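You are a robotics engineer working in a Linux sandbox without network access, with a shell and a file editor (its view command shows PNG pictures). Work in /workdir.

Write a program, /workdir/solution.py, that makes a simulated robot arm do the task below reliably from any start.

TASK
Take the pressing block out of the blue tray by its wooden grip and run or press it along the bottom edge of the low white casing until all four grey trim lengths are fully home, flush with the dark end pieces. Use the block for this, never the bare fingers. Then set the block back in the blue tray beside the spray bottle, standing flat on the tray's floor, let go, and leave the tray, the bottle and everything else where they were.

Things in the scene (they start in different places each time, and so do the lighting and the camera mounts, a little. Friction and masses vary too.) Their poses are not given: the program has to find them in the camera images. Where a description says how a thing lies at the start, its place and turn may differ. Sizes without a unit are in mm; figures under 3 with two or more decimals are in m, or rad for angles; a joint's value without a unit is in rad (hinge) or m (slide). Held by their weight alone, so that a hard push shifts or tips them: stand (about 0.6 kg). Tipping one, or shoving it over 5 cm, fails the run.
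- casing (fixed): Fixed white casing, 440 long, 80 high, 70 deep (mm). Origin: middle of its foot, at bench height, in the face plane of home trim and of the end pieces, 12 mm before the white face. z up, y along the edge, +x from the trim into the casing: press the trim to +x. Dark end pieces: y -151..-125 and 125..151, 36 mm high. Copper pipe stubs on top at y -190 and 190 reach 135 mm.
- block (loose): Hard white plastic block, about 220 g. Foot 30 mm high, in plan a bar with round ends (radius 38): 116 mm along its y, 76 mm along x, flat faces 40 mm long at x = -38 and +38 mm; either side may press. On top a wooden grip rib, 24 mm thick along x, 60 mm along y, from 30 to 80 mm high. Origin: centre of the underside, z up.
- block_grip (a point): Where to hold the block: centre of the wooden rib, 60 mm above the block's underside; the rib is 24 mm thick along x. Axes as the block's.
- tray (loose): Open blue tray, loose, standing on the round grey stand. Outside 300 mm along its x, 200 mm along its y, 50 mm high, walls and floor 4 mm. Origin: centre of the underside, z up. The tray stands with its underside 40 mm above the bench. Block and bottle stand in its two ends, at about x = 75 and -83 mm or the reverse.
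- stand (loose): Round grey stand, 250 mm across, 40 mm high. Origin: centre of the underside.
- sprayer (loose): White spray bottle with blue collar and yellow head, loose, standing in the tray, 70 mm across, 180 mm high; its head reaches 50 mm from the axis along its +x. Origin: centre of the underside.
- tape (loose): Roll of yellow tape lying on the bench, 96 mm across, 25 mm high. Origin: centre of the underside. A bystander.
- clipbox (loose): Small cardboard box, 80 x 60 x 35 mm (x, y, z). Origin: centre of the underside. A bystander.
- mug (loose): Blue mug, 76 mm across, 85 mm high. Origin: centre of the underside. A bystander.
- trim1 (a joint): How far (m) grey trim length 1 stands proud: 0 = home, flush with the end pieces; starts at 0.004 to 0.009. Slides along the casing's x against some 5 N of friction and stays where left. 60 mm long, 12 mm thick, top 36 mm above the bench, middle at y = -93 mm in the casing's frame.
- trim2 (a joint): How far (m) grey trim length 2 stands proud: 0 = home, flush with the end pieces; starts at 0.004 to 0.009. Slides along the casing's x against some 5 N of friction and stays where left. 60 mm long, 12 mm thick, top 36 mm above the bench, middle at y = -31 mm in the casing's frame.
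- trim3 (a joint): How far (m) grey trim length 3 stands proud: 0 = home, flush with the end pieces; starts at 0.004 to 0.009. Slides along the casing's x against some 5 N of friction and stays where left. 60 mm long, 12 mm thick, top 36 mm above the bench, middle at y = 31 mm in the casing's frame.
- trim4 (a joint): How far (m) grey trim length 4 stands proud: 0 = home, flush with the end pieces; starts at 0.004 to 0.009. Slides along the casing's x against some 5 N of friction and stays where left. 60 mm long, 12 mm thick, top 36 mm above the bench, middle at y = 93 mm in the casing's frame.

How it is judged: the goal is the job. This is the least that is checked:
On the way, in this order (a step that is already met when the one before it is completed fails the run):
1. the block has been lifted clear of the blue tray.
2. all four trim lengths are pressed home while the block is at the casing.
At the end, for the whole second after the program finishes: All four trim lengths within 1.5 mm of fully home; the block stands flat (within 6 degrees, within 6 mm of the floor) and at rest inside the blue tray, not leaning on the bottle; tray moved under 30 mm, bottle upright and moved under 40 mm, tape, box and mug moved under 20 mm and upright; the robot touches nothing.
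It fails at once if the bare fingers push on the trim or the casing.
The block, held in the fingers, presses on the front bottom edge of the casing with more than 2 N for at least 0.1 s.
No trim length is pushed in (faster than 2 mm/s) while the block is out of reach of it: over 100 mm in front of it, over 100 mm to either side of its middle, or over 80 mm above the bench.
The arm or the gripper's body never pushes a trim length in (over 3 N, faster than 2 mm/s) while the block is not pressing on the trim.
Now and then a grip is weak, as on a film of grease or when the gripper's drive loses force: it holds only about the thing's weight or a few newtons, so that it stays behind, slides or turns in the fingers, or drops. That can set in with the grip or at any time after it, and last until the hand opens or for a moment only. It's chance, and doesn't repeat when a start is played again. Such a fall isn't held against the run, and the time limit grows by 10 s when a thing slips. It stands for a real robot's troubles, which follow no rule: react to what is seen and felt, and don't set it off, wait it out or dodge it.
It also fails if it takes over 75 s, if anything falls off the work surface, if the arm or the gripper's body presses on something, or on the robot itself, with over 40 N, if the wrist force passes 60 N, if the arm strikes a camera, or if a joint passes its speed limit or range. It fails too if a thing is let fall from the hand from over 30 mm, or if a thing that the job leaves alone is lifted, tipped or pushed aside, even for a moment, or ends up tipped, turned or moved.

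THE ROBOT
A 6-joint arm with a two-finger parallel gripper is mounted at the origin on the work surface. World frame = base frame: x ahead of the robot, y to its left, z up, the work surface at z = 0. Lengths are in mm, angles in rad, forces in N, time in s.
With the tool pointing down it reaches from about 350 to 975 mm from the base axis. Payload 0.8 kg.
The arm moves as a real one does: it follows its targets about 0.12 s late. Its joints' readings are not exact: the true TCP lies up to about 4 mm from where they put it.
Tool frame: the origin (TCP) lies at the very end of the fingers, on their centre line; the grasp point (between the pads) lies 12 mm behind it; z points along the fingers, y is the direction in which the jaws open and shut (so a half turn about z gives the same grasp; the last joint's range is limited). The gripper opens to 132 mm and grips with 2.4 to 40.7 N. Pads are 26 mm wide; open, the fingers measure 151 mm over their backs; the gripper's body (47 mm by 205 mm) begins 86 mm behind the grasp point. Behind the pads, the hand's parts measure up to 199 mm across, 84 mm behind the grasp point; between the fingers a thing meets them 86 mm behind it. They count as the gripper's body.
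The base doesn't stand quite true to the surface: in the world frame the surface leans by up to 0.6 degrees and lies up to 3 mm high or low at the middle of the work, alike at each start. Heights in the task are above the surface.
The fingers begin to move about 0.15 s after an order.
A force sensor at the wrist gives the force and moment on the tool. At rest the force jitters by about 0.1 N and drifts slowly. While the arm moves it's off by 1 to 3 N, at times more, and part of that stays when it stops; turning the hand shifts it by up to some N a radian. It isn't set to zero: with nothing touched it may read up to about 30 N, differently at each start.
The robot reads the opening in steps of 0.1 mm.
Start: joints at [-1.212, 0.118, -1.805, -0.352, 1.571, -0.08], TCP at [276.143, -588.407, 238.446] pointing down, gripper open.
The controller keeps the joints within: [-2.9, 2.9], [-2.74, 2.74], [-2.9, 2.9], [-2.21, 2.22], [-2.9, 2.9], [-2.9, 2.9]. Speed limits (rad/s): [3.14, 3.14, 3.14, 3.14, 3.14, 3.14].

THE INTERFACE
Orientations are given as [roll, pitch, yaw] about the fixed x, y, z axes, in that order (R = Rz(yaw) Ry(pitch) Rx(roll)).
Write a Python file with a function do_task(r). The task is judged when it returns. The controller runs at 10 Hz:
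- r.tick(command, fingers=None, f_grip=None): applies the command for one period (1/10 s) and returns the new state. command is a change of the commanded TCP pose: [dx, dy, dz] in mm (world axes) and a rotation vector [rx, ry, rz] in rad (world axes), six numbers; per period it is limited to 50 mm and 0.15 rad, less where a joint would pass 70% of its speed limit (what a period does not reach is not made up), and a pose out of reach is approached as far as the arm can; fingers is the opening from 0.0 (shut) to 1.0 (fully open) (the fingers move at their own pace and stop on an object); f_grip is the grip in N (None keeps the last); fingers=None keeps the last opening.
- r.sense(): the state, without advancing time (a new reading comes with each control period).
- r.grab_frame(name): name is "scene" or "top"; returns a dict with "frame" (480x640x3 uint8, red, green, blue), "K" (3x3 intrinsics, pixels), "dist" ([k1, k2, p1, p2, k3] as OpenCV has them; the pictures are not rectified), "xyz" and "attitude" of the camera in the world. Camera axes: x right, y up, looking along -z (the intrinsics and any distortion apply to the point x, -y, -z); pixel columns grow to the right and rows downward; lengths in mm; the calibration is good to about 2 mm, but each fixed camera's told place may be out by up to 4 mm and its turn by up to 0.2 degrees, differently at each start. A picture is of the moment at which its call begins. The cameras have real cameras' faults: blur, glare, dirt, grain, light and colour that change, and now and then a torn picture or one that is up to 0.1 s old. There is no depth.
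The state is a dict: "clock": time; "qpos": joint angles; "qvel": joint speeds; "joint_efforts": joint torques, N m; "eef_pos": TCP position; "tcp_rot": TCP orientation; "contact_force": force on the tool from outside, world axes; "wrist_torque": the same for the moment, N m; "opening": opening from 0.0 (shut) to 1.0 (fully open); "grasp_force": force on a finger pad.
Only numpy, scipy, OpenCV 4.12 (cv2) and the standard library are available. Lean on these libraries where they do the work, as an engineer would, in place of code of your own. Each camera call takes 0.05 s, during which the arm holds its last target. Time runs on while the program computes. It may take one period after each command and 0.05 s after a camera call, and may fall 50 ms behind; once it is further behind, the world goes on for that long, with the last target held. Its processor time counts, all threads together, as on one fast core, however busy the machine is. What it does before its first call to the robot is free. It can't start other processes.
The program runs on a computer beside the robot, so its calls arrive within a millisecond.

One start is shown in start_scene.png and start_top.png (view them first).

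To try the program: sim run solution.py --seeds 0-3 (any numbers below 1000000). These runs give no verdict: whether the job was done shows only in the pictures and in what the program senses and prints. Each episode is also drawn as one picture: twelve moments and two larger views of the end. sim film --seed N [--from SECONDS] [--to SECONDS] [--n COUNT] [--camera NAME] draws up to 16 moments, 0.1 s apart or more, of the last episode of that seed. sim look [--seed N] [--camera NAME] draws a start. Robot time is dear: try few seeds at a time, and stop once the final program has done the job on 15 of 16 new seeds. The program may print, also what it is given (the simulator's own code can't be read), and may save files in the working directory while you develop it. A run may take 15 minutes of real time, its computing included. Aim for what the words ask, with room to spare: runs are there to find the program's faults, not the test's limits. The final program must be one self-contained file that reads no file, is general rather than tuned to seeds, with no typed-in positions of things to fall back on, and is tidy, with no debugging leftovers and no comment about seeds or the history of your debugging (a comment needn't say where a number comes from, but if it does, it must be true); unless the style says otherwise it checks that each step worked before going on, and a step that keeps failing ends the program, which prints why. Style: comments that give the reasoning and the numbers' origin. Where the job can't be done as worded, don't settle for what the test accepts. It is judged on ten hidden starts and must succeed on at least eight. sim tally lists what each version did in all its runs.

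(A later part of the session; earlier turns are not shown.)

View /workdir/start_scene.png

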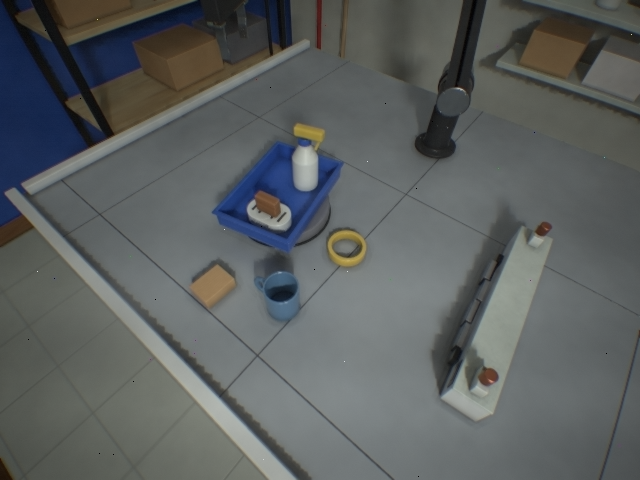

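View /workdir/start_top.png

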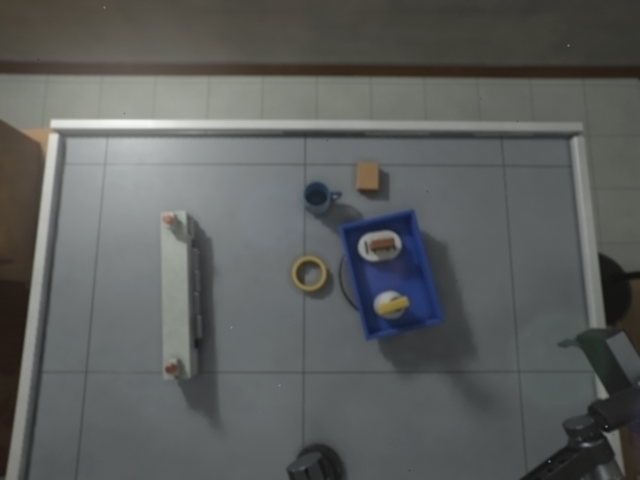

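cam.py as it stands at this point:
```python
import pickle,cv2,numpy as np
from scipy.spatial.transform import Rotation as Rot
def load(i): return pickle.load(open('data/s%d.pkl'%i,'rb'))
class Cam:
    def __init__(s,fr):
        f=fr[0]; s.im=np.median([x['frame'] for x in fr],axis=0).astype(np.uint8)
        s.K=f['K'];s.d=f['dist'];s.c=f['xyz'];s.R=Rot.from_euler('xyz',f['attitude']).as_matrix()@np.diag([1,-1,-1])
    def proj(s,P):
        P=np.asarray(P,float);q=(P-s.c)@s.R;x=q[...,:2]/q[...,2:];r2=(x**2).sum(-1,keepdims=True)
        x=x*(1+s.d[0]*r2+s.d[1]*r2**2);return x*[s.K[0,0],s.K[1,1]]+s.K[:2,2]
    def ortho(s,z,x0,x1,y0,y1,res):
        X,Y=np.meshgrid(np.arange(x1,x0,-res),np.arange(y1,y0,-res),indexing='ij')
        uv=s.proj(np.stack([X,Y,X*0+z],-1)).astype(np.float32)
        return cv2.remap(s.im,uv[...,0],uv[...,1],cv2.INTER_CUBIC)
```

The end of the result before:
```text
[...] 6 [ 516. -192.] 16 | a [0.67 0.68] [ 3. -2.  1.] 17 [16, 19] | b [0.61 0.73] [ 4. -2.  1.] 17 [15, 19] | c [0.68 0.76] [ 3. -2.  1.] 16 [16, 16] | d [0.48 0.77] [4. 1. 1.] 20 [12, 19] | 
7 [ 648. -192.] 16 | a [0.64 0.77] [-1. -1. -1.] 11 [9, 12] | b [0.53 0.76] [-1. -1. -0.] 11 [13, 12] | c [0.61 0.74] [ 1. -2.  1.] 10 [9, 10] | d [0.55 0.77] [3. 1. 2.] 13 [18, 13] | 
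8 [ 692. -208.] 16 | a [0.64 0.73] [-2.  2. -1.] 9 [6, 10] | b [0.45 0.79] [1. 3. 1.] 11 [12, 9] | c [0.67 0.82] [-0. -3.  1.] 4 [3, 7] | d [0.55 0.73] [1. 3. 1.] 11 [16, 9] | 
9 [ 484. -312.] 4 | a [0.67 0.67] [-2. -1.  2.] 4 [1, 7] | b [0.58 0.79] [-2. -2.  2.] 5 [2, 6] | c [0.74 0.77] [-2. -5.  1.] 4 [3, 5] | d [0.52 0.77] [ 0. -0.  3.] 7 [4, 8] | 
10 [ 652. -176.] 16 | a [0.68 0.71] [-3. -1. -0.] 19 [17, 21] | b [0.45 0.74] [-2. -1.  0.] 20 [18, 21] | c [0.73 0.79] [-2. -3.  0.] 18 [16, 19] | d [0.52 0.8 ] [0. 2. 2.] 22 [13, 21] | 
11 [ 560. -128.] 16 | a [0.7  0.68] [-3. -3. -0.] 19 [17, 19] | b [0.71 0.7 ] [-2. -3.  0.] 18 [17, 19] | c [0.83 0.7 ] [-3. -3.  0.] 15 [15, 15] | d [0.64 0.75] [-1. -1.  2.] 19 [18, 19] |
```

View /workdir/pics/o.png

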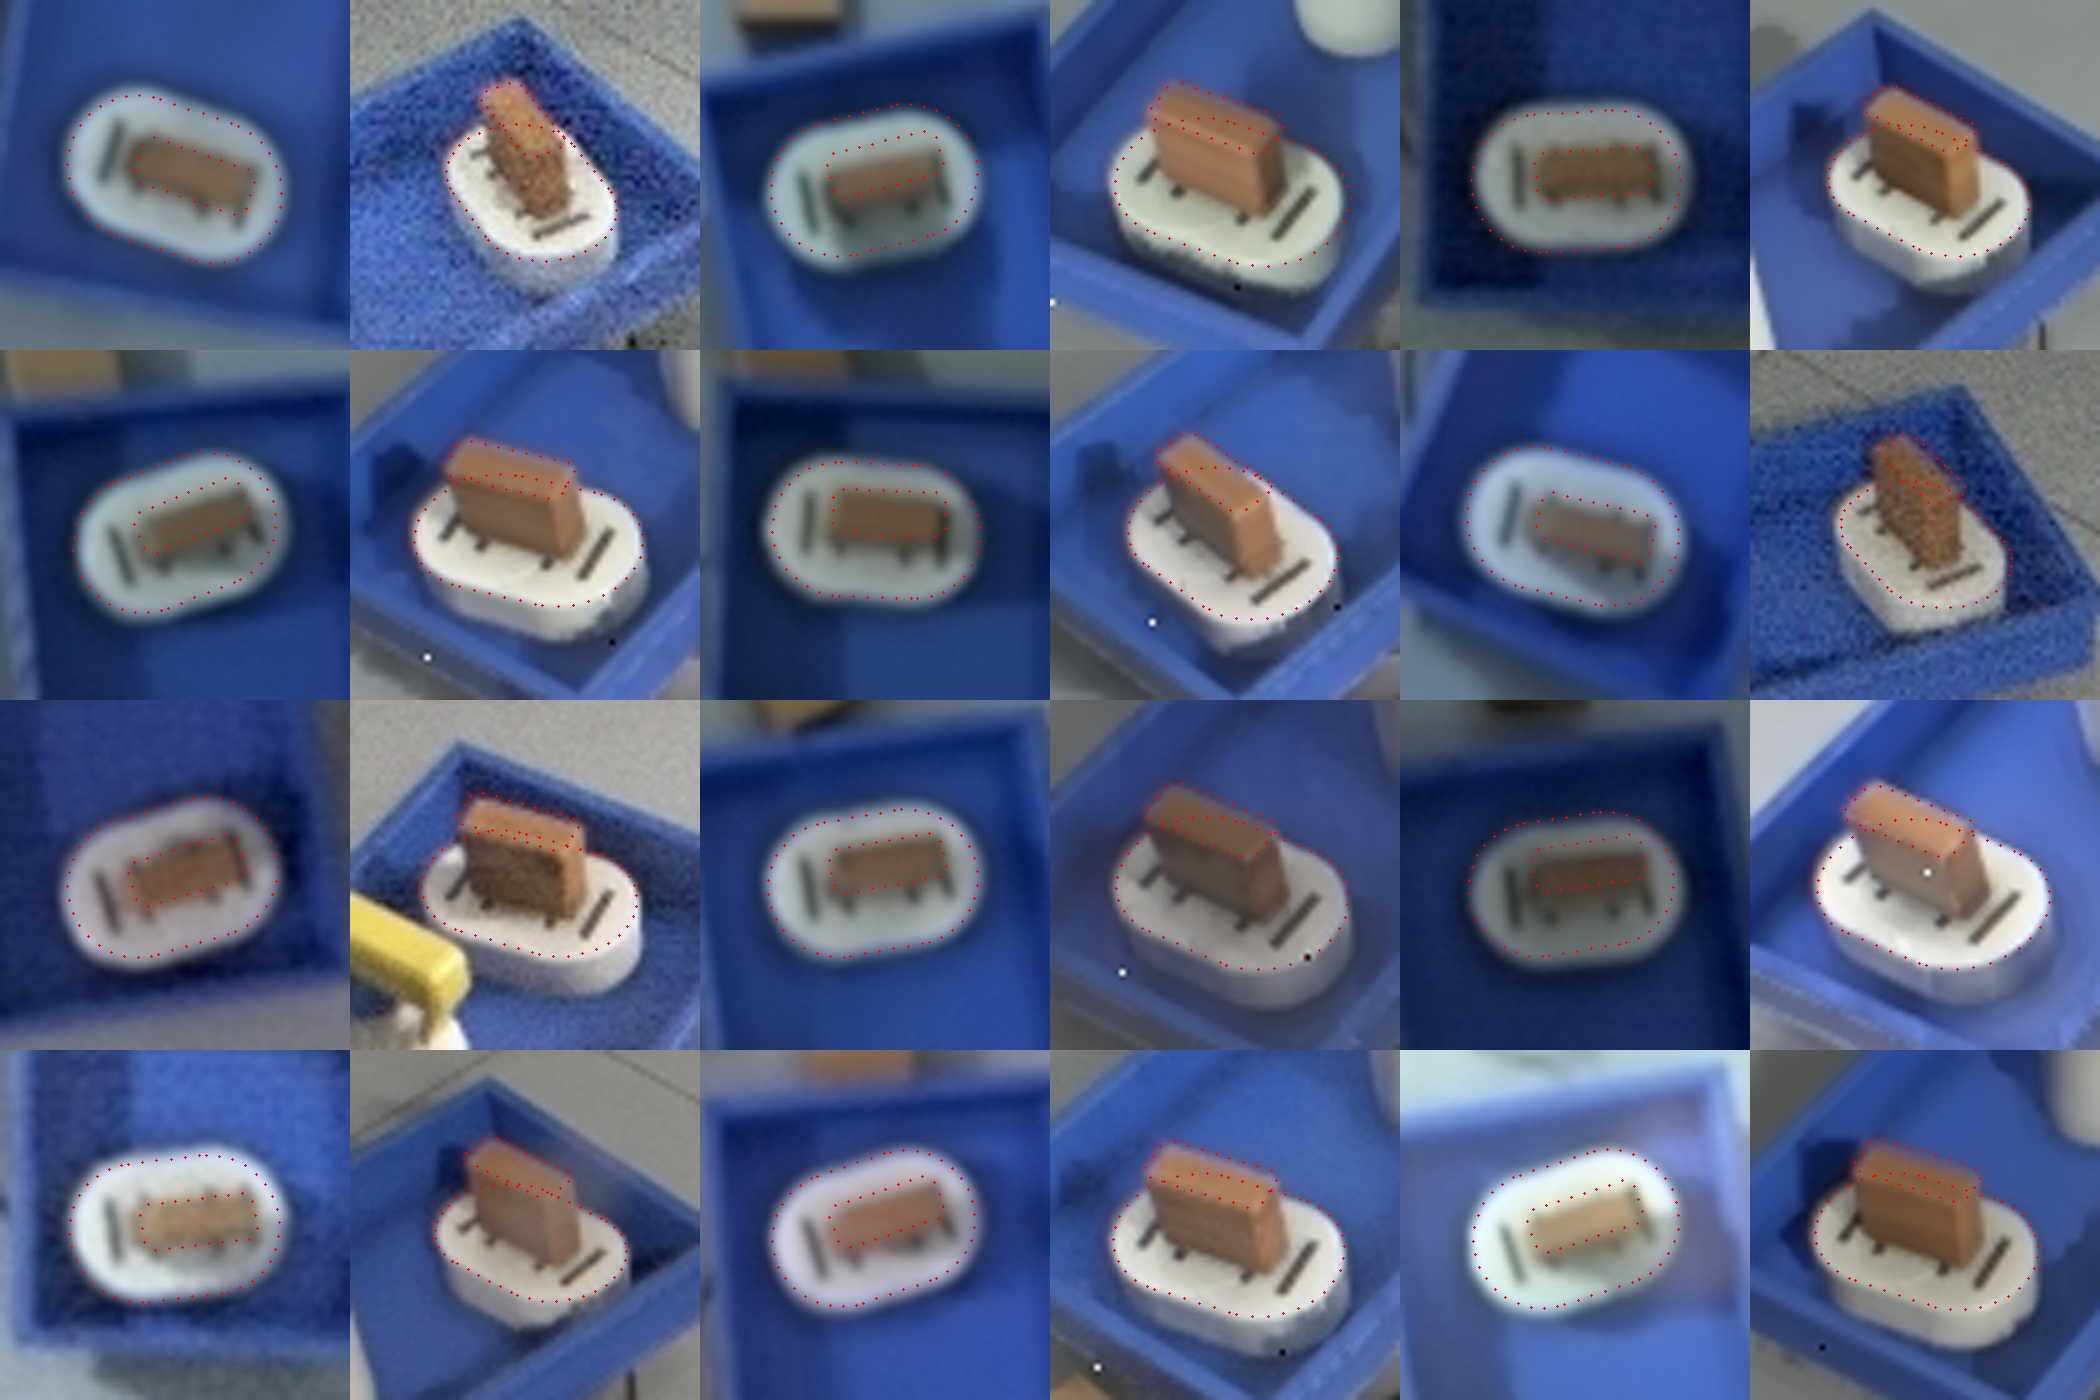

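```bash
cd /workdir; cat > solution.py <<'E'
"""Press four trim lengths home with the block, then put the block back in its tray.

The things are found by fitting their known outlines to both cameras. The cameras and
the arm are each good to only a few mm, so the heights and the trim's depth are found by
touch. Lengths are in mm, forces in N, angles in rad.
"""
import cv2
import numpy as np
from scipy.optimize import least_squares
from scipy.spatial.transform import Rotation

cv2.setNumThreads(1)

# Sizes from the task.
TRAY_FLOOR = 44.0           # stand 40 + floor 4
TRIM_MIDDLES = (-93.0, -31.0, 31.0, 93.0)
TRIM_TOP = 36.0
TRIM_PROUD = 9.0            # the most a length stands out
TAPE_TOP = 25.0
BLOCK_HALF_X = 38.0
BLOCK_HALF_Y = 58.0
RIB_THICKNESS = 24.0
FULL_OPENING = 132.0
# The controller's first target. The arm starts a few mm off it, so the first reading
# cannot stand in for it when the commanded changes are summed.
START_TCP = (276.143, -588.407, 238.446)
START_YAW = -1.212 + 0.08   # first joint minus last joint

GRIP_HEIGHT = 46.0          # fingertips above the block's underside: pads mid-rib, 16 clear of the foot
GRIP_FORCE = 40.0
OPEN_WIDTH = 56.0           # 16 of play each side of the rib, yet narrow enough beside the casing
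TRAVEL_Z = 270.0            # empty fingertips pass over the bottle (top at 224)
CARRY_Z = 120.0             # the block's underside passes 30 over the tray's rim
SKIM = 6.0                  # underside above the bench while pressing
STANDOFF = 8.0              # gap to the home plane while moving along the trim
MARGIN = 12.0               # room wanted round bystanders: 5 of arm sway plus the cameras' error
LEAN = np.radians(12)       # tilt that lifts the block's back over the tape
PRESS_FORCE = 18.0          # above the friction of the three lengths the block can touch at once
PRESS_LIMIT = 28.0
UP = np.array([0.0, 0.0, 1.0])


class Failure(Exception):
    """A step cannot be completed; the message says why."""


class Retry(Exception):
    """The hold on the block cannot be trusted: put it down, look and grip again."""


# ---------------------------------------------------------------- geometry

def turn(axis, angle):
    return Rotation.from_euler(axis, angle).as_matrix()


def rotvec(R):
    return Rotation.from_matrix(R).as_rotvec()


def rotation(vector):
    return Rotation.from_rotvec(vector).as_matrix()


class Pose:
    """A frame in the world."""

    def __init__(self, p, R):
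        self.p, self.R = np.array(p, float), R

    def world(self, local):
        return np.asarray(local, float) @ self.R.T + self.p

    def local(self, world):
        return (np.asarray(world, float) - self.p) @ self.R

    def at_height(self, z):
        return Pose([self.p[0], self.p[1], z], self.R)


class Shape:
    """A level rectangle with rounded corners, at height z in a thing's frame.

    `colour` names the map in which it stands out, `depth` is how far its sides go down
    in that colour, and `wall` makes it a ring.
    """

    def __init__(self, size, radius=0.0, z=0.0, colour=None, depth=0.0, wall=None, centres=((0, 0),)):
        self.half, self.centres = np.array(size) / 2, np.array(centres, float)
        self.radius, self.z, self.colour, self.depth, self.wall = radius, z, colour, depth, wall

    def distance(self, points):
        """Signed distance in plan from the outline, negative inside."""
        d = np.abs(points[..., None, :2] - self.centres) - (self.half - self.radius)
        outside = np.linalg.norm(np.maximum(d, 0), axis=-1)
        return (outside + np.minimum(d.max(axis=-1), 0)).min(axis=-1) - self.radius

    def outline(self):
        """Points on the outline and their outward normals."""
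        points, normals = [], []
        core = self.half - self.radius
        for k, corner in enumerate([(1, 1), (-1, 1), (-1, -1), (1, -1)]):
            n = np.round([np.cos(k * np.pi / 2), np.sin(k * np.pi / 2)])
            length = core[1 - k % 2] - (0 if self.radius else 3)   # sharp corners blur
            if length > 0:
                for t in np.linspace(-length, length, int(np.clip(length / 3, 3, 30))):
                    points.append(n * self.half + t * np.abs(n[::-1]))
                    normals.append(n)
            if self.radius:
                for a in (k + np.arange(0.5, 8) / 8) * np.pi / 2:
                    normals.append(np.array([np.cos(a), np.sin(a)]))
                    points.append(core * corner + self.radius * normals[-1])
        points = np.concatenate([np.array(points) + c for c in self.centres])
        normals = np.tile(normals, (len(self.centres), 1))
        return np.c_[points, np.full(len(points), self.z)], np.c_[normals, np.zeros(len(points))]

    def points(self, pose):
        return pose.world(self.outline()[0])


def disc(diameter, **options):
    return Shape((diameter, diameter), diameter / 2, **options)


def clearance(shape, pose, points):
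    return shape.distance(pose.local(points)).min()


# Sizes are the task's, save those of the stubs, the spray head, the tray's lip, the
# tape's wall and the mug's handle, which are read from the pictures.
CASING_MIDDLE = 47.0        # x of the casing's middle: 12 + 70 / 2
CASING = Shape((70, 440), z=80, colour="light")
STUBS = disc(22, z=130, colour="red", centres=((0, -190), (0, 190)))
TRAY = Shape((304, 204), z=50, colour="blue")
TRAY_INSIDE = Shape((292, 192))
STAND = disc(250)
FOOT = Shape((76, 116), 38, z=30, colour="light", depth=30)
RIB = Shape((24, 60), z=80, colour="red", depth=50)
SPRAY_HEAD = Shape((76, 24), z=176, colour="yellow")
BOTTLE = disc(94)           # 70 across, its axis up to 12 from the middle of the head
TAPE = disc(96, z=25, colour="warm", wall=12)
MUG = disc(76, z=80, colour="teal")
MUG_SWEEP = disc(132)       # with the handle pointing any way
BOX = Shape((80, 60), z=35, colour="warm")
HAND = Shape((205, 47))     # the gripper's body, long along the jaws' travel


# ---------------------------------------------------------------- seeing

CELL = 4.0                  # search grid over the arm's reach
GRID_X = np.arange(120.0, 1000.0, CELL)
GRID_Y = np.arange(-620.0, 620.0, CELL)
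GRID = np.dstack([*np.meshgrid(GRID_X, GRID_Y), np.zeros((len(GRID_Y), len(GRID_X)))])


def sample(image, uv):
    uv = uv.astype(np.float32)
    return cv2.remap(image, uv[..., 0], uv[..., 1], cv2.INTER_LINEAR, borderMode=cv2.BORDER_REPLICATE)


class View:
    """One camera's picture, as colour maps that depend little on the lighting."""

    def __init__(self, shots):
        shot = shots[0]
        self.K, self.dist, self.centre = shot["K"], shot["dist"], np.array(shot["xyz"])
        self.R = turn("xyz", shot["attitude"]) @ np.diag([1, -1, -1])
        # The median of three pictures drops a torn one and some of the grain.
        a, b, c = (s["frame"] for s in shots)
        image = np.maximum(np.minimum(a, b), np.minimum(np.maximum(a, b), c))
        image = cv2.GaussianBlur(image.astype(np.float32), (0, 0), 0.7)
        # The grey bench sets white balance and exposure; log ratios ignore shadows.
        bench = sample(image, self.project(GRID[50:-50:4, 30:-30:4]))
        grey = np.median(bench.reshape(-1, 3), axis=0).astype(np.float32)
        red, green, blue = cv2.split(cv2.log(image / grey + 0.08))
        teal = cv2.GaussianBlur(4 * (green - red) - 2 * np.abs(blue - green), (0, 0), 1.5)
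        self.maps = {
            "light": (red + green) / 2,
            "red": np.clip(2 * (red - green), 0, 1),
            "warm": np.clip(red - blue, 0, 1),
            "yellow": np.clip(2 * green - red - blue, 0, 1),
            "blue": np.clip(blue - (red + green) / 2, 0, 0.6),
            "teal": np.clip(teal, 0, 1),
        }

    def project(self, points):
        q = (points - self.centre) @ self.R
        x, y = q[..., 0] / q[..., 2], q[..., 1] / q[..., 2]
        r2 = np.minimum(x * x + y * y, 2.0)     # the polynomial folds back outside the picture
        k1, k2, p1, p2, k3 = self.dist
        gain = 1 + r2 * (k1 + r2 * (k2 + r2 * k3)) + 2 * (p1 * y + p2 * x)
        return np.stack([x * gain + p2 * r2, y * gain + p1 * r2], axis=-1) * np.diag(self.K)[:2] + self.K[:2, 2]


def look(r):
    shots = [[r.grab_frame(name) for name in ("top", "scene")] for _ in range(3)]
    return [View(series) for series in zip(*shots)]


def template(shape, yaw):
    """Filter that gives a shape's contrast with its surroundings."""
    R = turn("z", yaw)[:2, :2]
    reach = np.abs(R) @ (shape.half + np.abs(shape.centres).max(axis=0))
    nx, ny = np.ceil((reach + 14) / CELL).astype(int)
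    d = shape.distance(np.dstack(np.meshgrid(np.arange(-nx, nx + 1), np.arange(-ny, ny + 1))) * CELL @ R)
    inside = (d <= 0) & (d > -(shape.wall or 16))
    outside = (d > 0) & (d < 14)
    if shape.wall:
        outside |= d < -shape.wall - CELL
    return (inside / inside.sum() - outside / outside.sum()).astype(np.float32)


def search(views, shapes, z, step_degrees, allowed=None):
    """Contrast and pose of the best match for a thing that stands at height z.

    Both pictures are laid on the plane of each shape; only at its true height do they agree.
    """
    if allowed is None:
        allowed = np.ones(GRID.shape[:2], bool)
    x, y, w, h = cv2.boundingRect(allowed.astype(np.uint8))
    window = np.s_[max(y - 20, 0):y + h + 20, max(x - 20, 0):x + w + 20]
    grid, mask = GRID[window], allowed[window].astype(np.uint8)
    planes = [np.mean([sample(v.maps[s.colour], v.project(grid + (z + s.z) * UP)) for v in views], axis=0)
              for s in shapes]
    matches = []
    for yaw in np.radians(np.arange(0, 180, step_degrees)):
        contrasts = [np.maximum(cv2.filter2D(p, -1, template(s, yaw)), 0) for s, p in zip(shapes, planes)]
        _, best, _, (i, j) = cv2.minMaxLoc(np.prod(contrasts, axis=0), mask)
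        matches.append((best ** (1 / len(shapes)), Pose(grid[j, i] + z * UP, turn("z", yaw))))
    return max(matches, key=lambda match: match[0])


def find_edges(view, shift, shape, outline, pose, reach):
    """For each silhouette point: the nearby edge's pixel, its normal and a weight."""
    points, normals = outline
    points = points - np.outer(normals @ pose.local(view.centre) > 0, shape.depth * UP)
    uv = view.project(pose.world(points))
    along = view.project(pose.world(points + np.cross(UP, normals))) - uv
    across = view.project(pose.world(points + normals)) - uv
    out = along[:, ::-1] * (-1, 1) / np.linalg.norm(along, axis=1, keepdims=True)
    out *= np.sign(np.sum(out * across, axis=1, keepdims=True))
    steps = np.arange(-reach - 0.5, reach + 0.6, 0.25)
    profile = sample(view.maps[shape.colour], (uv + shift)[:, None] + steps[:, None] * out[:, None])
    fall = profile[:, :-4] - profile[:, 4:]
    k = fall.argmax(axis=1)
    weight = np.clip(fall.max(axis=1) / 0.06, 0, 1) * (k > 0) * (k < fall.shape[1] - 1)
    return points, uv + shift + steps[k + 2, None] * out, out, weight


def refine(views, shapes, start):
    """Fit position and yaw to the edges in both pictures.

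    The height may give by the bench's 3 mm, and each picture may shift by about a pixel,
    which is what its camera's told pose can be out by.
    """
    slack = np.array([50, 50, 3, 1] + [1.2, 1.2] * len(views))
    outlines = [s.outline() for s in shapes]

    def unpack(q):
        return Pose(start.p + q[:3], turn("z", q[3]) @ start.R), q[4:].reshape(-1, 2)

    def residuals(q, edges):
        pose, shifts = unpack(q)
        rows = [0.5 * q / slack]
        for view, shift, (points, uv, out, weight) in zip(views, shifts, edges):
            miss = np.sum((view.project(pose.world(points)) + shift - uv) * out, axis=1)
            # The last factor keeps stray edges from pulling hard.
            rows.append(miss * weight * np.sqrt(8 / len(miss)) / (1 + miss ** 2) ** 0.25)
        return np.concatenate(rows)

    q = np.zeros(len(slack))
    for reach in (4.0, 3.0, 2.0, 2.0):
        pose, shifts = unpack(q)
        edges = []
        for view, shift in zip(views, shifts):
            found = [find_edges(view, shift, s, o, pose, reach) for s, o in zip(shapes, outlines)]
            edges.append([np.concatenate(column) for column in zip(*found)])
        q = least_squares(residuals, q, args=(edges,), x_scale="jac", max_nfev=8).x
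    return unpack(q)[0]


def find(name, views, shapes, z, step_degrees, allowed=None, least=0.08):
    """A thing's rough pose. True matches have a contrast of 0.15 to 0.5."""
    contrast, pose = search(views, shapes, z, step_degrees, allowed)
    if contrast < least:
        raise Failure(f"the {name} cannot be seen")
    return pose


def covered(shape, pose, margin):
    return shape.distance(pose.local(GRID)) < margin


class Scene:
    """Everything but the block, and the outlines to keep clear of."""

    def __init__(self, views):
        self.tray = refine(views, [TRAY], find("tray", views, [TRAY], 40, 4))
        self.middle = refine(views, [CASING], find("casing", views, [CASING, STUBS], 0, 3))
        self.casing = self.trim_side(views[0])
        self.head = find("bottle", views, [SPRAY_HEAD], TRAY_FLOOR, 6, covered(TRAY, self.tray, -10))
        self.bench = ~covered(TRAY, self.tray, 0) & ~covered(CASING, self.middle, 25)
        tape = refine(views, [TAPE], find("tape", views, [TAPE], 0, 180, self.bench))
        mug = find("mug", views, [MUG], 0, 180, self.bench & ~covered(TRAY, self.tray, 20), least=0.03)
        box = find("box", views, [BOX], 0, 10, self.bench & ~covered(TAPE, tape, 20), least=0.03)
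        self.tape = TAPE.points(tape)
        self.small = np.vstack([MUG_SWEEP.points(mug), BOX.points(box)])
        self.tall = np.vstack([self.small, TRAY.points(self.tray), STAND.points(self.tray)])
        self.spray_head = SPRAY_HEAD.points(self.head)
        self.bottle = BOTTLE.points(self.head)

    def trim_side(self, view):
        """The casing's own frame: the trim is on the side with the dark end pieces."""
        sides = [Pose(self.middle.world([-sign * CASING_MIDDLE, 0, 0]), self.middle.R * (sign, sign, 1))
                 for sign in (1, -1)]
        pieces = np.array([[(x, y, 30) for x in range(-2, 12, 2)] for y in (-138, 138)])
        return min(sides, key=lambda side: sample(view.maps["light"], view.project(side.world(pieces))).min(axis=1).sum())

    def find_block(self, views):
        """The block, standing in the tray or, after a fall, on the bench."""
        contrast, pose = search(views, [FOOT, RIB], TRAY_FLOOR, 5, covered(TRAY, self.tray, -25))
        if contrast < 0.3:
            contrast, pose = max((contrast, pose), search(views, [FOOT, RIB], 0, 6, self.bench),
                                 key=lambda match: match[0])
        if contrast < 0.1:
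            raise Failure("the block cannot be seen standing in the tray or on the bench")
        return refine(views, [FOOT, RIB], pose)

    def is_stowed(self, block):
        """With its whole foot between the walls and off the bottle, it can only stand flat."""
        return (abs(block.p[2] - TRAY_FLOOR) < 10
                and TRAY_INSIDE.distance(self.tray.local(FOOT.points(block))).max() < 0
                and clearance(FOOT, block, self.bottle) > 0)


# ---------------------------------------------------------------- planning

class Lane:
    """How the block is to pass along the trim without touching a bystander."""

    def __init__(self, scene):
        self.scene, self.casing = scene, scene.casing
        self.stations = [self.outer_station(-1), *TRIM_MIDDLES[1:3], self.outer_station(1)]
        lane = [self.upright(-STANDOFF, y) for y in np.linspace(self.stations[0], self.stations[-1], 20)]
        room = min(clearance(FOOT, pose, scene.tall) for pose in lane)
        if room < -STANDOFF:
            raise Failure("there is no room for the block in front of the trim")
        self.standoff = STANDOFF if room > 5 else STANDOFF / 2

        # Leaning towards the casing swings the hand away from the spray head and lifts the
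        # block's back, which can then pass over the tape while its face still meets the trim.
        over_tape = min(clearance(FOOT, pose, scene.tape) for pose in lane) < MARGIN
        by_bottle = min(clearance(HAND, pose, scene.spray_head) for pose in lane) < 2 * MARGIN
        self.lean = LEAN if over_tape or by_bottle else 0.0
        self.height = SKIM      # of the block's front bottom edge
        if over_tape:
            gap = -self.casing.local(scene.tape)[:, 0].max()
            rise = max(gap - TRIM_PROUD - STANDOFF, 0) * np.tan(LEAN)
            self.height = np.clip(TAPE_TOP + 8 - rise, SKIM, TRIM_TOP - 7)

        spots = [(x, y) for x in np.arange(-26, -TRIM_PROUD, 2) for y in np.arange(-140, 141, 7)]
        self.landing_at = max(spots, key=self.landing_merit)
        if self.landing_room(*self.landing_at) < 3:
            raise Failure("there is no room to bring the block down in front of the trim")
        self.landing = self.upright(*self.landing_at)
        # Starting from an end, the block meets at most two proud lengths at once.
        if self.landing_at[1] > 0:
            self.stations.reverse()

    def upright(self, x, y):
        """The block standing on the bench with its face at x in the casing's frame."""
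        return Pose(self.casing.world([x - BLOCK_HALF_X, y, 0]), self.casing.R)

    def outer_station(self, sign):
        """The middle of an outer length, or as near as there is room; at 69 the flat still covers 26 of it."""
        return max(sign * np.arange(93.0, 68.0, -4),
                   key=lambda y: min(clearance(FOOT, self.upright(-STANDOFF, y), self.scene.small), MARGIN))

    def landing_room(self, x, y):
        pose = self.upright(x, y)
        return min(-x - TRIM_PROUD,
                   clearance(FOOT, pose, self.scene.tall),
                   clearance(FOOT, pose, self.scene.tape),
                   clearance(HAND, pose, self.scene.spray_head) - 5)

    def landing_merit(self, spot):
        detour = min(abs(spot[1] - self.stations[0]), abs(spot[1] - self.stations[-1]))
        return min(self.landing_room(*spot), MARGIN + 3) - 0.03 * detour

    def contact(self):
        """The point of the block's face that meets the trim, in the block's frame."""
        return np.array([BLOCK_HALF_X, 0, min((TRIM_TOP - self.height) / np.cos(self.lean), FOOT.z)])

    def pressing(self, x, y, bench_z):
        """The block at pressing height with its contact point at (x, y) in the casing's frame."""
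        R = self.casing.R @ turn("y", self.lean)
        p = self.casing.world([x, y, 0]) - R @ self.contact()
        return Pose(p, R).at_height(bench_z + self.height + BLOCK_HALF_X * np.sin(self.lean))


def carry_bend(scene, start, end):
    """Middle control point of the curve along which the block is carried.

    The curve must miss the bottle and the stubs, which are taller than the carrying
    height, and keeps off whatever a slipping block would fall on, as far as it can.
    """
    t = np.linspace(0, 1, 30)[:, None]
    side = np.cross(UP, end - start) / max(np.linalg.norm(end - start), 1.0)
    high = np.vstack([scene.bottle, scene.spray_head, STUBS.points(scene.middle)])
    low = np.vstack([scene.tape, scene.small, CASING.points(scene.middle)])

    def cost(bend):
        path = (1 - t) ** 2 * start + 2 * t * (1 - t) * bend + t ** 2 * end

        def within(points, reach):
            return np.mean(np.linalg.norm(path[:, None, :2] - points[:, :2], axis=2).min(axis=1) < reach)

        forbidden = within(high, BLOCK_HALF_Y + MARGIN) + within(np.zeros((1, 2)), 370)  # the arm's inner limit
        length = np.linalg.norm(np.diff(path, axis=0), axis=1).sum()
        return length * (1 + 100 * forbidden + 2 * within(low, 50) + within(TRAY.points(scene.tray), 50))

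    return min((start + u * (end - start) + s * side for u in (0.3, 0.5, 0.7) for s in range(-280, 281, 40)), key=cost)


def stowing_pose(scene):
    """In the end of the tray that the bottle leaves free, square to the walls."""
    end = -np.sign(scene.tray.local(scene.head.p)[0])
    # 82 leaves the block 26 from the end wall and the hand well clear of the spray head.
    return Pose(scene.tray.world([82 * end, 0, 0]), scene.tray.R).at_height(TRAY_FLOOR)


# ---------------------------------------------------------------- moving

class Arm:
    """Moves the frame in which a properly held block would be: z up, x along the jaws."""

    def __init__(self, r):
        self.r, self.state = r, r.sense()
        self.holding = False
        # The grasp is the same after a half turn; to_tool says which of the two is in use.
        self.to_tool = np.array([[0.0, -1, 0], [-1, 0, 0], [0, 0, -1]])
        self.sent = Pose(START_TCP, turn("xyz", [np.pi, 0, START_YAW]))
        self.target = self.from_tool(self.sent)

    def from_tool(self, tool):
        R = tool.R @ self.to_tool.T
        return Pose(tool.p - GRIP_HEIGHT * R[:, 2], R)

    @property
    def pose(self):
        return self.from_tool(Pose(self.state["eef_pos"], turn("xyz", self.state["tcp_rot"])))

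    @property
    def force(self):
        return np.array(self.state["contact_force"])

    @property
    def width(self):
        return self.state["opening"] * FULL_OPENING

    @property
    def has_rib(self):
        return self.width > RIB_THICKNESS - 4

    def step(self, target=None, width=None):
        self.target = target or self.target
        tool = Pose(self.target.world(GRIP_HEIGHT * UP), self.target.R @ self.to_tool)
        command = np.r_[tool.p - self.sent.p, rotvec(tool.R @ self.sent.R.T)]
        self.sent = tool
        self.state = self.r.tick(command, None if width is None else width / FULL_OPENING, GRIP_FORCE)
        if self.holding and not self.has_rib:
            raise Retry("the block slid out of the fingers")

    def check_grip(self):
        if self.state["grasp_force"] < 0.6 * GRIP_FORCE or abs(self.width - RIB_THICKNESS) > 3:
            raise Retry("the grip is weak")

    def aim(self, goal):
        """Choose the half turn that reaches goal with least turning and the last joint in range."""
        swing = np.angle(complex(*goal.p[:2]) / complex(*self.target.p[:2]))
        yaw = rotvec(goal.R @ self.target.R.T)[2]
        other = yaw - np.copysign(np.pi, yaw)

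        def effort(change):
            return abs(change) + 10 * (abs(self.state["qpos"][5] + swing - change) > 2.5)

        if effort(other) < effort(yaw):
            half = turn("z", np.pi)
            self.to_tool = half @ self.to_tool
            self.target = Pose(self.target.p, self.target.R @ half)

    def move(self, goal, speed=250.0, bend=None, each_step=None):
        """Ease to goal, straight or curving towards bend; speed is the peak in mm/s."""
        start = self.target
        bend = (start.p + goal.p) / 2 if bend is None else bend
        spin = rotvec(goal.R @ start.R.T)
        length = np.linalg.norm(bend - start.p) + np.linalg.norm(goal.p - bend)
        # At most 1 rad/s and about 1.2 m/s2, well inside the controller's limits.
        seconds = max(np.pi / 2 * max(length / speed, np.linalg.norm(spin)), np.sqrt(length / 240))
        count = max(int(np.ceil(10 * seconds)), 1)
        for i in range(1, count + 1):
            u = (1 - np.cos(np.pi * i / count)) / 2
            p = (1 - u) ** 2 * start.p + 2 * u * (1 - u) * bend + u ** 2 * goal.p
            self.step(Pose(p, rotation(u * spin) @ start.R))
            if each_step:
                each_step()

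    def settle(self):
        """Let the arm catch up; friction in the wrist holds it a few mm off for some tenths of a second."""
        for i in range(12):
            self.step()
            miss = np.linalg.norm(self.pose.p - self.target.p)
            if i >= 1 and miss < 2.0:
                return
        if miss > 10:
            raise Failure(f"the arm stopped {miss:.0f} mm from its target")

    def descend(self, expected_z, lowest_z, creep=15.0):
        """Go down, slowing towards expected_z. Returns the height of a touch, or None at lowest_z."""
        rest, speed = self.force, 0.0
        while self.target.p[2] > lowest_z:
            speed = min(speed + 40, np.clip(2.5 * (self.target.p[2] - expected_z), creep, 150))
            self.step(self.target.at_height(max(self.target.p[2] - speed / 10, lowest_z)))
            # The force reading is out by up to 3 N at speed, but hardly at a creep.
            if (self.force - rest)[2] > 3.0 + 0.02 * speed:
                z = self.pose.p[2]
                self.step(self.target.at_height(z))
                return z
        return None

    def set_fingers(self, width):
        """Open or close, and wait until the fingers stand still."""
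        for i in range(15):
            before = self.width
            self.step(width=width)
            if i >= 3 and abs(self.width - before) < 0.3:
                return

    def rise(self, z, each_step=None):
        self.move(self.target.at_height(max(z, self.target.p[2])), each_step=each_step)


# ---------------------------------------------------------------- the job

def pick(arm, scene, block):
    if clearance(HAND, block, scene.spray_head) < 5:
        raise Failure("the block stands too near the bottle for the hand to reach it")
    hover = block.at_height(TRAVEL_Z - GRIP_HEIGHT)
    arm.step(width=OPEN_WIDTH)
    arm.rise(hover.p[2])
    arm.aim(hover)
    arm.move(hover, speed=350)
    arm.move(block.at_height(block.p[2] + 55))     # fingertips some 20 above the rib
    arm.settle()
    if arm.descend(block.p[2], block.p[2], creep=40) is not None:
        raise Retry("the fingers met something on the way down")
    arm.settle()
    arm.set_fingers(0.0)
    if not arm.has_rib:
        raise Retry("the fingers missed the rib")
    arm.holding = True
    arm.check_grip()


def carry(arm, scene, goal):
    """Lift the block and bring it above goal."""
    arm.rise(CARRY_Z, each_step=arm.check_grip)
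    goal = goal.at_height(CARRY_Z)
    arm.aim(goal)
    # From here a weak grip goes on to the goal, the next safe place to put the block down.
    arm.move(goal, speed=300, bend=carry_bend(scene, arm.target.p, goal.p))
    arm.settle()


def land(arm, lane):
    """Touch the bench with the block. Returns the bench's height as the arm reads it."""
    z = arm.descend(0.0, -15.0)
    if z is None:
        raise Failure("the block did not meet the bench")
    if z > TRIM_TOP - 6:
        raise Failure("the block came down on an obstacle in front of the trim")
    if z > 10:      # more than the bench's and the arm's errors together
        raise Retry("the block has slid or turned in the fingers")
    arm.check_grip()
    return z


def press(arm, lane, start):
    """Push from start until the trim stops giving. Returns the stop's x in the casing's frame.

    The wrist is soft (about 0.6 N/mm), so the target runs on well past the stop, and the
    sideways and tilting give that this causes is fed back to keep the block square.
    """
    inward = lane.casing.R[:, 0]
    rest, depths = arm.force, []
    offset, twist = np.zeros(3), np.zeros(3)
    for _ in range(45):
        pose = arm.pose
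        miss = start.p - pose.p
        offset += 2.0 * inward + 0.2 * np.clip(miss - (miss @ inward) * inward, -3, 3)
        twist += 0.3 * rotvec(start.R @ pose.R.T)
        arm.step(Pose(start.p + offset, rotation(twist) @ start.R))
        arm.check_grip()
        depths.append(lane.casing.local(arm.pose.world(lane.contact()))[0])
        push = (rest - arm.force) @ inward
        if push > PRESS_FORCE and len(depths) > 3 and depths[-1] - depths[-3] < 0.4:
            return depths[-1]
        # The fingers are still 15 from the white face at this depth.
        if push > PRESS_LIMIT or depths[-1] > 12:
            break
    raise Retry("the block found no firm stop at the trim")


def press_all(arm, lane, bench_z):
    """Press each length in turn, and again if the four stops do not lie in one line."""
    front = max(lane.landing_at[0], -TRIM_PROUD - STANDOFF)
    arm.move(lane.upright(*lane.landing_at).at_height(bench_z + lane.height + 2))
    arm.move(lane.pressing(front, lane.landing_at[1], bench_z))
    stations = list(lane.stations)
    for _ in range(2):
        stops = []
        for y in stations:
            arm.move(lane.pressing(front, y, bench_z), speed=120, each_step=arm.check_grip)
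            arm.settle()
            start = arm.target
            try:
                stops.append(press(arm, lane, start))
            except Retry:
                arm.holding = False
                arm.move(start, speed=100)
                raise
            front = stops[-1] - lane.standoff
            arm.move(lane.pressing(front, y, bench_z), speed=100)
        # The slope is the cameras' error in yaw, at most a degree; a proud length shows as a step.
        slope = np.clip(np.polyfit(stations, stops, 1)[0], -0.015, 0.015)
        spread = np.ptp(stops - slope * np.array(stations))
        print(f"trim stops at {np.round(stops, 1)} mm, in line within {spread:.1f} mm")
        if spread < 1.0 and abs(np.mean(stops)) < 9:
            return
        stations.reverse()
    raise Retry("the trim lengths do not stop flush")


def let_go(arm):
    """Stand the block on what is below, if it is still held, then open and withdraw upwards."""
    arm.holding = False
    arm.set_fingers(OPEN_WIDTH)
    arm.rise(TRAVEL_Z - GRIP_HEIGHT)


def recover(arm):
    arm.holding = False
    if RIB_THICKNESS - 4 < arm.width < OPEN_WIDTH - 5:
        arm.step()
        support = TRAY_FLOOR if arm.target.p[2] > TRAY_FLOOR - 8 else 0.0
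        arm.descend(support, support - 12)
    elif not arm.has_rib:
        arm.move(arm.target.at_height(arm.target.p[2] + 40))    # the rib may be beside the shut fingers
    let_go(arm)


def look_again(arm, scene):
    """Swing the arm to its right, out of both cameras' way, and find the block."""
    azimuth = np.arctan2(arm.target.p[1], arm.target.p[0])
    swing = turn("z", -0.6)
    place = turn("z", azimuth - 0.6) @ [600, 0, TRAVEL_Z - GRIP_HEIGHT]
    arm.move(Pose(place, swing @ turn("z", rotvec(arm.target.R)[2])), speed=350)
    arm.step()
    return keep_trying(lambda: scene.find_block(look(arm.r)))


def keep_trying(action):
    """Pictures differ from moment to moment, so a failed look gets two more chances."""
    for _ in range(2):
        try:
            return action()
        except Failure:
            pass
    return action()


def survey(r):
    views = look(r)
    scene = Scene(views)
    return scene, Lane(scene), scene.find_block(views)


def run(r):
    scene, lane, block = keep_trying(lambda: survey(r))
    arm, home, pressed = Arm(r), stowing_pose(scene), False
    for _ in range(5):
        try:
            pick(arm, scene, block)
            if not pressed:
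                carry(arm, scene, lane.landing)
                press_all(arm, lane, land(arm, lane))
                pressed = True
            carry(arm, scene, home)
            if arm.descend(TRAY_FLOOR, TRAY_FLOOR - 15) is None:
                raise Failure("the block did not meet the tray's floor")
            let_go(arm)
        except Retry as reason:
            print(f"{arm.state['clock']:.1f} s: {reason}; gripping again")
            recover(arm)
        block = look_again(arm, scene)
        if pressed and scene.is_stowed(block):
            return
    raise Failure("five tries did not get the trim pressed and the block stowed")


def do_task(r):
    try:
        run(r)
        print("done: the trim is home and the block is back in the tray")
    except Failure as reason:
        print(f"stopped: {reason}")
E
cat > t4.py <<'E'
import solution as S, numpy as np, cv2, time, sys,glob,pickle
from cam import load
f=dict(load(0)['top'][0]);f['xyz']=np.array([420,-5,1232.]);f['attitude']=np.array([.145,0,-1.57])
o=S.search;C=[]
def srch(*a,**k):
    r=o(*a,**k);C.append(round(r[0],2));return r
S.search=srch
for i in list(range(12))+list(range(100,140)):
    C.clear();t=time.time()
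    if i<100: d=load(i);V=[S.View(d[n][:3]) for n in('top','scene')]
    else: f['frame']=cv2.imread(f'looks/{i}.png')[...,::-1].copy();V=[S.View([f]*3)]
    try:
        sc=S.Scene(V);b=sc.find_block(V);L=S.Lane(sc);t1=time.time();S.carry_bend(sc,b.at_height(120).p,L.landing.at_height(120).p)
        print(i,f'{t1-t:.1f} {time.time()-t1:.2f}',C,'side',sc.casing.local(sc.tray.p)[0].round(),'st',np.array(L.stations),'so',L.standoff,'lean %.1f h %.0f'%(L.lean,L.height),np.array(L.landing_at),'room %.0f'%L.landing_room(*L.landing_at),'hand %.0f %.0f'%(S.clearance(S.HAND,b,sc.spray_head),S.clearance(S.HAND,S.stowing_pose(sc),sc.spray_head)),sc.is_stowed(b))
    except S.Failure as e: print(i,e,C)
E
OMP_NUM_THREADS=1 python3 t4.py
```

```text
0 1.4 0.05 [0.27, 0.32, 0.34, 0.3, 0.37, 0.32, 0.46] side -485.0 st [-93. -31.  31.  93.] so 8.0 lean 0.0 h 6 [-26. -91.] room 17 hand 42 43 True
1 1.5 0.05 [0.26, 0.33, 0.25, 0.27, 0.37, 0.3, 0.43] side -470.0 st [-93. -31.  31.  93.] so 8.0 lean 0.0 h 6 [-26. -91.] room 17 hand 40 44 True
2 1.5 0.05 [0.26, 0.38, 0.33, 0.32, 0.5, 0.3, 0.51] side -453.0 st [-93. -31.  31.  93.] so 8.0 lean 0.0 h 6 [-26. -91.] room 17 hand 33 33 True
3 1.5 0.05 [0.27, 0.38, 0.25, 0.31, 0.44, 0.28, 0.45] side -409.0 st [-93. -31.  31.  93.] so 8.0 lean 0.0 h 6 [-26. -91.] room 17 hand 45 50 True
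4 1.5 0.05 [0.27, 0.36, 0.27, 0.31, 0.45, 0.28, 0.49] side -360.0 st [ 93.  31. -31. -93.] so 8.0 lean 0.2 h 18 [-26.  91.] room 17 hand 42 50 True
5 1.6 0.05 [0.27, 0.37, 0.3, 0.3, 0.47, 0.32, 0.42] side -452.0 st [ 93.  31. -31. -81.] so 8.0 lean 0.0 h 6 [-26.  91.] room 17 hand 37 33 True
6 1.4 0.03 [0.29, 0.35, 0.32, 0.27, 0.34, 0.29, 0.47] side -455.0 st [-93. -31.  31.  93.] so 8.0 lean 0.0 h 6 [-26. -91.] room 17 hand 45 31 True
7 1.1 0.03 [0.28, 0.34, 0.29, 0.27, 0.34, 0.28, 0.44] side -402.0 st [-93. -31.  31.  93.] so 8.0 lean 0.0 h 6 [-26. -91.] room 17 hand 32 43 True
8 1.1 0.03 [0.27, 0.36, 0.28, 0.23, 0.5, 0.32, 0.47] side -402.0 st [-93. -31.  31.  93.] so 8.0 lean 0.0 h 6 [-26. -91.] room 17 hand 44 56 True
9 1.1 0.03 [0.26, 0.35, 0.27, 0.32, 0.3, 0.32, 0.43] side -495.0 st [-93. -31.  31.  93.] so 8.0 lean 0.2 h 19 [-26. -91.] room 17 hand 39 36 True
10 1.1 0.03 [0.27, 0.35, 0.32, 0.29, 0.21, 0.26, 0.45] side -363.0 st [ 93.  31. -31. -93.] so 8.0 lean 0.0 h 6 [-26.  91.] room 17 hand 40 50 True
11 1.1 0.03 [0.21, 0.31, 0.28, 0.28, 0.24, 0.25, 0.34] side -351.0 st [-93. -31.  31.  93.] so 8.0 lean 0.2 h 18 [-26. -91.] room 17 hand 43 49 True
100 1.0 0.03 [0.32, 0.35, 0.38, 0.29, 0.41, 0.29, 0.53] side -566.0 st [-93. -31.  31.  93.] so 8.0 lean 0.0 h 6 [-26. -91.] room 17 hand 46 50 True
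101 1.0 0.03 [0.23, 0.33, 0.32, 0.26, 0.32, 0.29, 0.49] side -597.0 st [-93. -31.  31.  93.] so 8.0 lean 0.0 h 6 [-26. -91.] room 17 hand 48 48 True
102 1.1 0.03 [0.35, 0.3, 0.36, 0.27, 0.25, 0.32, 0.53] side -617.0 st [-93. -31.  31.  93.] so 8.0 lean 0.0 h 6 [-26. -91.] room 17 hand 40 42 True
103 1.0 0.03 [0.32, 0.3, 0.33, 0.28, 0.44, 0.29, 0.49] side -370.0 st [-93. -31.  31.  93.] so 8.0 lean 0.0 h 6 [-26. -91.] room 17 hand 50 38 True
104 1.0 0.03 [0.3, 0.4, 0.4, 0.3, 0.51, 0.3, 0.6] side -509.0 st [-93. -31.  31.  93.] so 8.0 lean 0.0 h 6 [-26. -91.] room 17 hand 47 42 True
105 1.0 0.03 [0.29, 0.3, 0.3, 0.24, 0.25, 0.3, 0.46] side -592.0 st [-93. -31.  31.  93.] so 8.0 lean 0.0 h 6 [-26. -91.] room 17 hand 36 36 True
106 1.0 0.03 [0.32, 0.38, 0.32, 0.32, 0.49, 0.33, 0.62] side -511.0 st [-93. -31.  31.  93.] so 8.0 lean 0.0 h 6 [-26. -91.] room 17 hand 44 41 True
107 1.0 0.03 [0.36, 0.36, 0.3, 0.28, 0.37, 0.3, 0.57] side -411.0 st [-93. -31.  31.  93.] so 8.0 lean 0.2 h 19 [-26. -91.] room 17 hand 32 46 True
108 1.0 0.03 [0.24, 0.32, 0.36, 0.29, 0.43, 0.31, 0.46] side -630.0 st [-93. -31.  31.  93.] so 8.0 lean 0.0 h 6 [-26. -91.] room 17 hand 44 32 True
109 1.0 0.03 [0.34, 0.34, 0.36, 0.27, 0.39, 0.31, 0.54] side -483.0 st [ 93.  31. -31. -93.] so 8.0 lean 0.0 h 6 [-26.  91.] room 17 hand 39 37 True
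110 1.0 0.03 [0.28, 0.32, 0.31, 0.27, 0.21, 0.3, 0.49] side -602.0 st [-93. -31.  31.  93.] so 8.0 lean 0.0 h 6 [-26. -91.] room 17 hand 42 51 True
111 1.0 0.03 [0.34, 0.32, 0.23, 0.22, 0.27, 0.34, 0.59] side -466.0 st [-93. -31.  31.  93.] so 8.0 lean 0.2 h 17 [-26. -91.] room 16 hand 36 31 True
112 1.0 0.03 [0.32, 0.3, 0.3, 0.26, 0.3, 0.3, 0.54] side -414.0 st [-93. -31.  31.  93.] so 8.0 lean 0.0 h 6 [-26. -91.] room 17 hand 44 43 True
113 1.0 0.03 [0.34, 0.33, 0.3, 0.27, 0.35, 0.31, 0.59] side -459.0 st [ 93.  31. -31. -93.] so 8.0 lean 0.0 h 6 [-26.  91.] room 17 hand 27 30 True
114 1.0 0.03 [0.23, 0.42, 0.43, 0.32, 0.53, 0.35, 0.63] side -470.0 st [-93. -31.  31.  93.] so 8.0 lean 0.0 h 6 [-26. -91.] room 17 hand 37 30 True
115 1.0 0.03 [0.23, 0.23, 0.31, 0.19, 0.06, 0.24, 0.39] side -424.0 st [-93. -31.  31.  93.] so 8.0 lean 0.0 h 6 [-26. -91.] room 17 hand 47 56 True
116 1.2 0.03 [0.17, 0.26, 0.22, 0.22, 0.04, 0.22, 0.27, 0.08] side -408.0 st [-93. -31.  31.  93.] so 8.0 lean 0.0 h 6 [-26. -91.] room 17 hand 49 39 True
117 1.0 0.03 [0.29, 0.41, 0.33, 0.3, 0.58, 0.37, 0.53] side -278.0 st [ 93.  31. -31. -93.] so 8.0 lean 0.0 h 6 [-26.  77.] room 17 hand 31 33 True
118 1.0 0.03 [0.28, 0.25, 0.23, 0.24, 0.13, 0.27, 0.46] side -575.0 st [-93. -31.  31.  93.] so 8.0 lean 0.0 h 6 [-26. -91.] room 17 hand 48 51 True
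119 1.0 0.03 [0.22, 0.35, 0.33, 0.29, 0.4, 0.27, 0.49] side -491.0 st [-93. -31.  31.  93.] so 8.0 lean 0.0 h 6 [-26. -91.] room 17 hand 50 52 True
120 1.0 0.03 [0.32, 0.4, 0.29, 0.23, 0.54, 0.33, 0.54] side -493.0 st [-93. -31.  31.  93.] so 8.0 lean 0.0 h 6 [-26. -91.] room 17 hand 39 48 True
121 1.0 0.03 [0.33, 0.4, 0.37, 0.26, 0.38, 0.3, 0.56] side -350.0 st [-73. -31.  31.  93.] so 8.0 lean 0.2 h 24 [-26. -56.] room 17 hand 37 39 True
122 1.0 0.03 [0.35, 0.26, 0.29, 0.28, 0.14, 0.33, 0.52] side -233.0 st [ 93.  31. -31. -73.] so 8.0 lean 0.2 h 6 [-26.  91.] room 17 hand 35 35 True
123 1.4 0.05 [0.28, 0.35, 0.21, 0.31, 0.32, 0.18, 0.26, 0.16] side -382.0 st [-93. -31.  31.  93.] so 8.0 lean 0.2 h 18 [-26. -91.] room 17 hand 49 49 True
124 1.4 0.03 [0.3, 0.34, 0.39, 0.29, 0.39, 0.31, 0.55] side -421.0 st [-93. -31.  31.  93.] so 8.0 lean 0.0 h 6 [-26. -91.] room 17 hand 38 33 True
125 1.0 0.03 [0.26, 0.25, 0.32, 0.24, 0.11, 0.26, 0.43] side -634.0 st [-93. -31.  31.  93.] so 8.0 lean 0.0 h 6 [-26. -91.] room 17 hand 55 60 True
126 1.0 0.03 [0.35, 0.34, 0.24, 0.28, 0.35, 0.31, 0.57] side -554.0 st [-93. -31.  31.  93.] so 8.0 lean 0.0 h 6 [-26. -91.] room 17 hand 30 29 True
127 1.0 0.03 [0.33, 0.37, 0.27, 0.28, 0.1, 0.32, 0.55] side -385.0 st [-93. -31.  31.  93.] so 8.0 lean 0.2 h 20 [-26. -91.] room 17 hand 44 41 True
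128 1.0 0.03 [0.34, 0.36, 0.24, 0.29, 0.5, 0.34, 0.53] side -583.0 st [-93. -31.  31.  93.] so 8.0 lean 0.0 h 6 [-26. -91.] room 17 hand 27 29 True
129 1.0 0.03 [0.33, 0.32, 0.24, 0.26, 0.3, 0.32, 0.49] side -460.0 st [-93. -31.  31.  93.] so 8.0 lean 0.0 h 6 [-26. -91.] room 17 hand 34 33 True
130 1.1 0.03 [0.37, 0.31, 0.37, 0.22, 0.42, 0.32, 0.55] side -541.0 st [-93. -31.  31.  93.] so 8.0 lean 0.0 h 6 [-26. -91.] room 17 hand 38 35 True
131 1.0 0.03 [0.3, 0.38, 0.36, 0.3, 0.5, 0.34, 0.62] side -282.0 st [-93. -31.  31.  93.] so 8.0 lean 0.0 h 6 [-26. -91.] room 17 hand 41 40 True
132 1.1 0.03 [0.31, 0.33, 0.37, 0.28, 0.4, 0.31, 0.56] side -500.0 st [-93. -31.  31.  93.] so 8.0 lean 0.0 h 6 [-26. -91.] room 17 hand 21 30 True
133 1.1 0.04 [0.31, 0.32, 0.3, 0.27, 0.37, 0.32, 0.53] side -452.0 st [-93. -31.  31.  93.] so 8.0 lean 0.0 h 6 [-26. -91.] room 17 hand 42 40 True
134 1.0 0.03 [0.32, 0.35, 0.28, 0.3, 0.47, 0.31, 0.55] side -536.0 st [-93. -31.  31.  93.] so 8.0 lean 0.0 h 6 [-26. -91.] room 17 hand 44 53 True
135 1.0 0.03 [0.32, 0.34, 0.37, 0.27, 0.41, 0.3, 0.56] side -303.0 st [-77. -31.  31.  93.] so 8.0 lean 0.2 h 28 [-26. -63.] room 17 hand 35 43 True
136 1.0 0.06 [0.29, 0.34, 0.29, 0.29, 0.46, 0.29, 0.52] side -480.0 st [-93. -31.  31.  93.] so 8.0 lean 0.0 h 6 [-26. -91.] room 17 hand 41 51 True
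137 1.0 0.03 [0.34, 0.37, 0.36, 0.29, 0.25, 0.32, 0.59] side -465.0 st [-93. -31.  31.  93.] so 8.0 lean 0.0 h 6 [-26. -91.] room 17 hand 43 47 True
138 1.0 0.03 [0.34, 0.36, 0.24, 0.27, 0.48, 0.24, 0.53] side -365.0 st [-93. -31.  31.  93.] so 8.0 lean 0.2 h 17 [-26. -91.] room 17 hand 31 31 True
139 1.1 0.03 [0.34, 0.32, 0.26, 0.24, 0.31, 0.32, 0.45] side -457.0 st [-93. -31.  31.  93.] so 8.0 lean 0.0 h 6 [-26. -91.] room 17 hand 41 52 True
```

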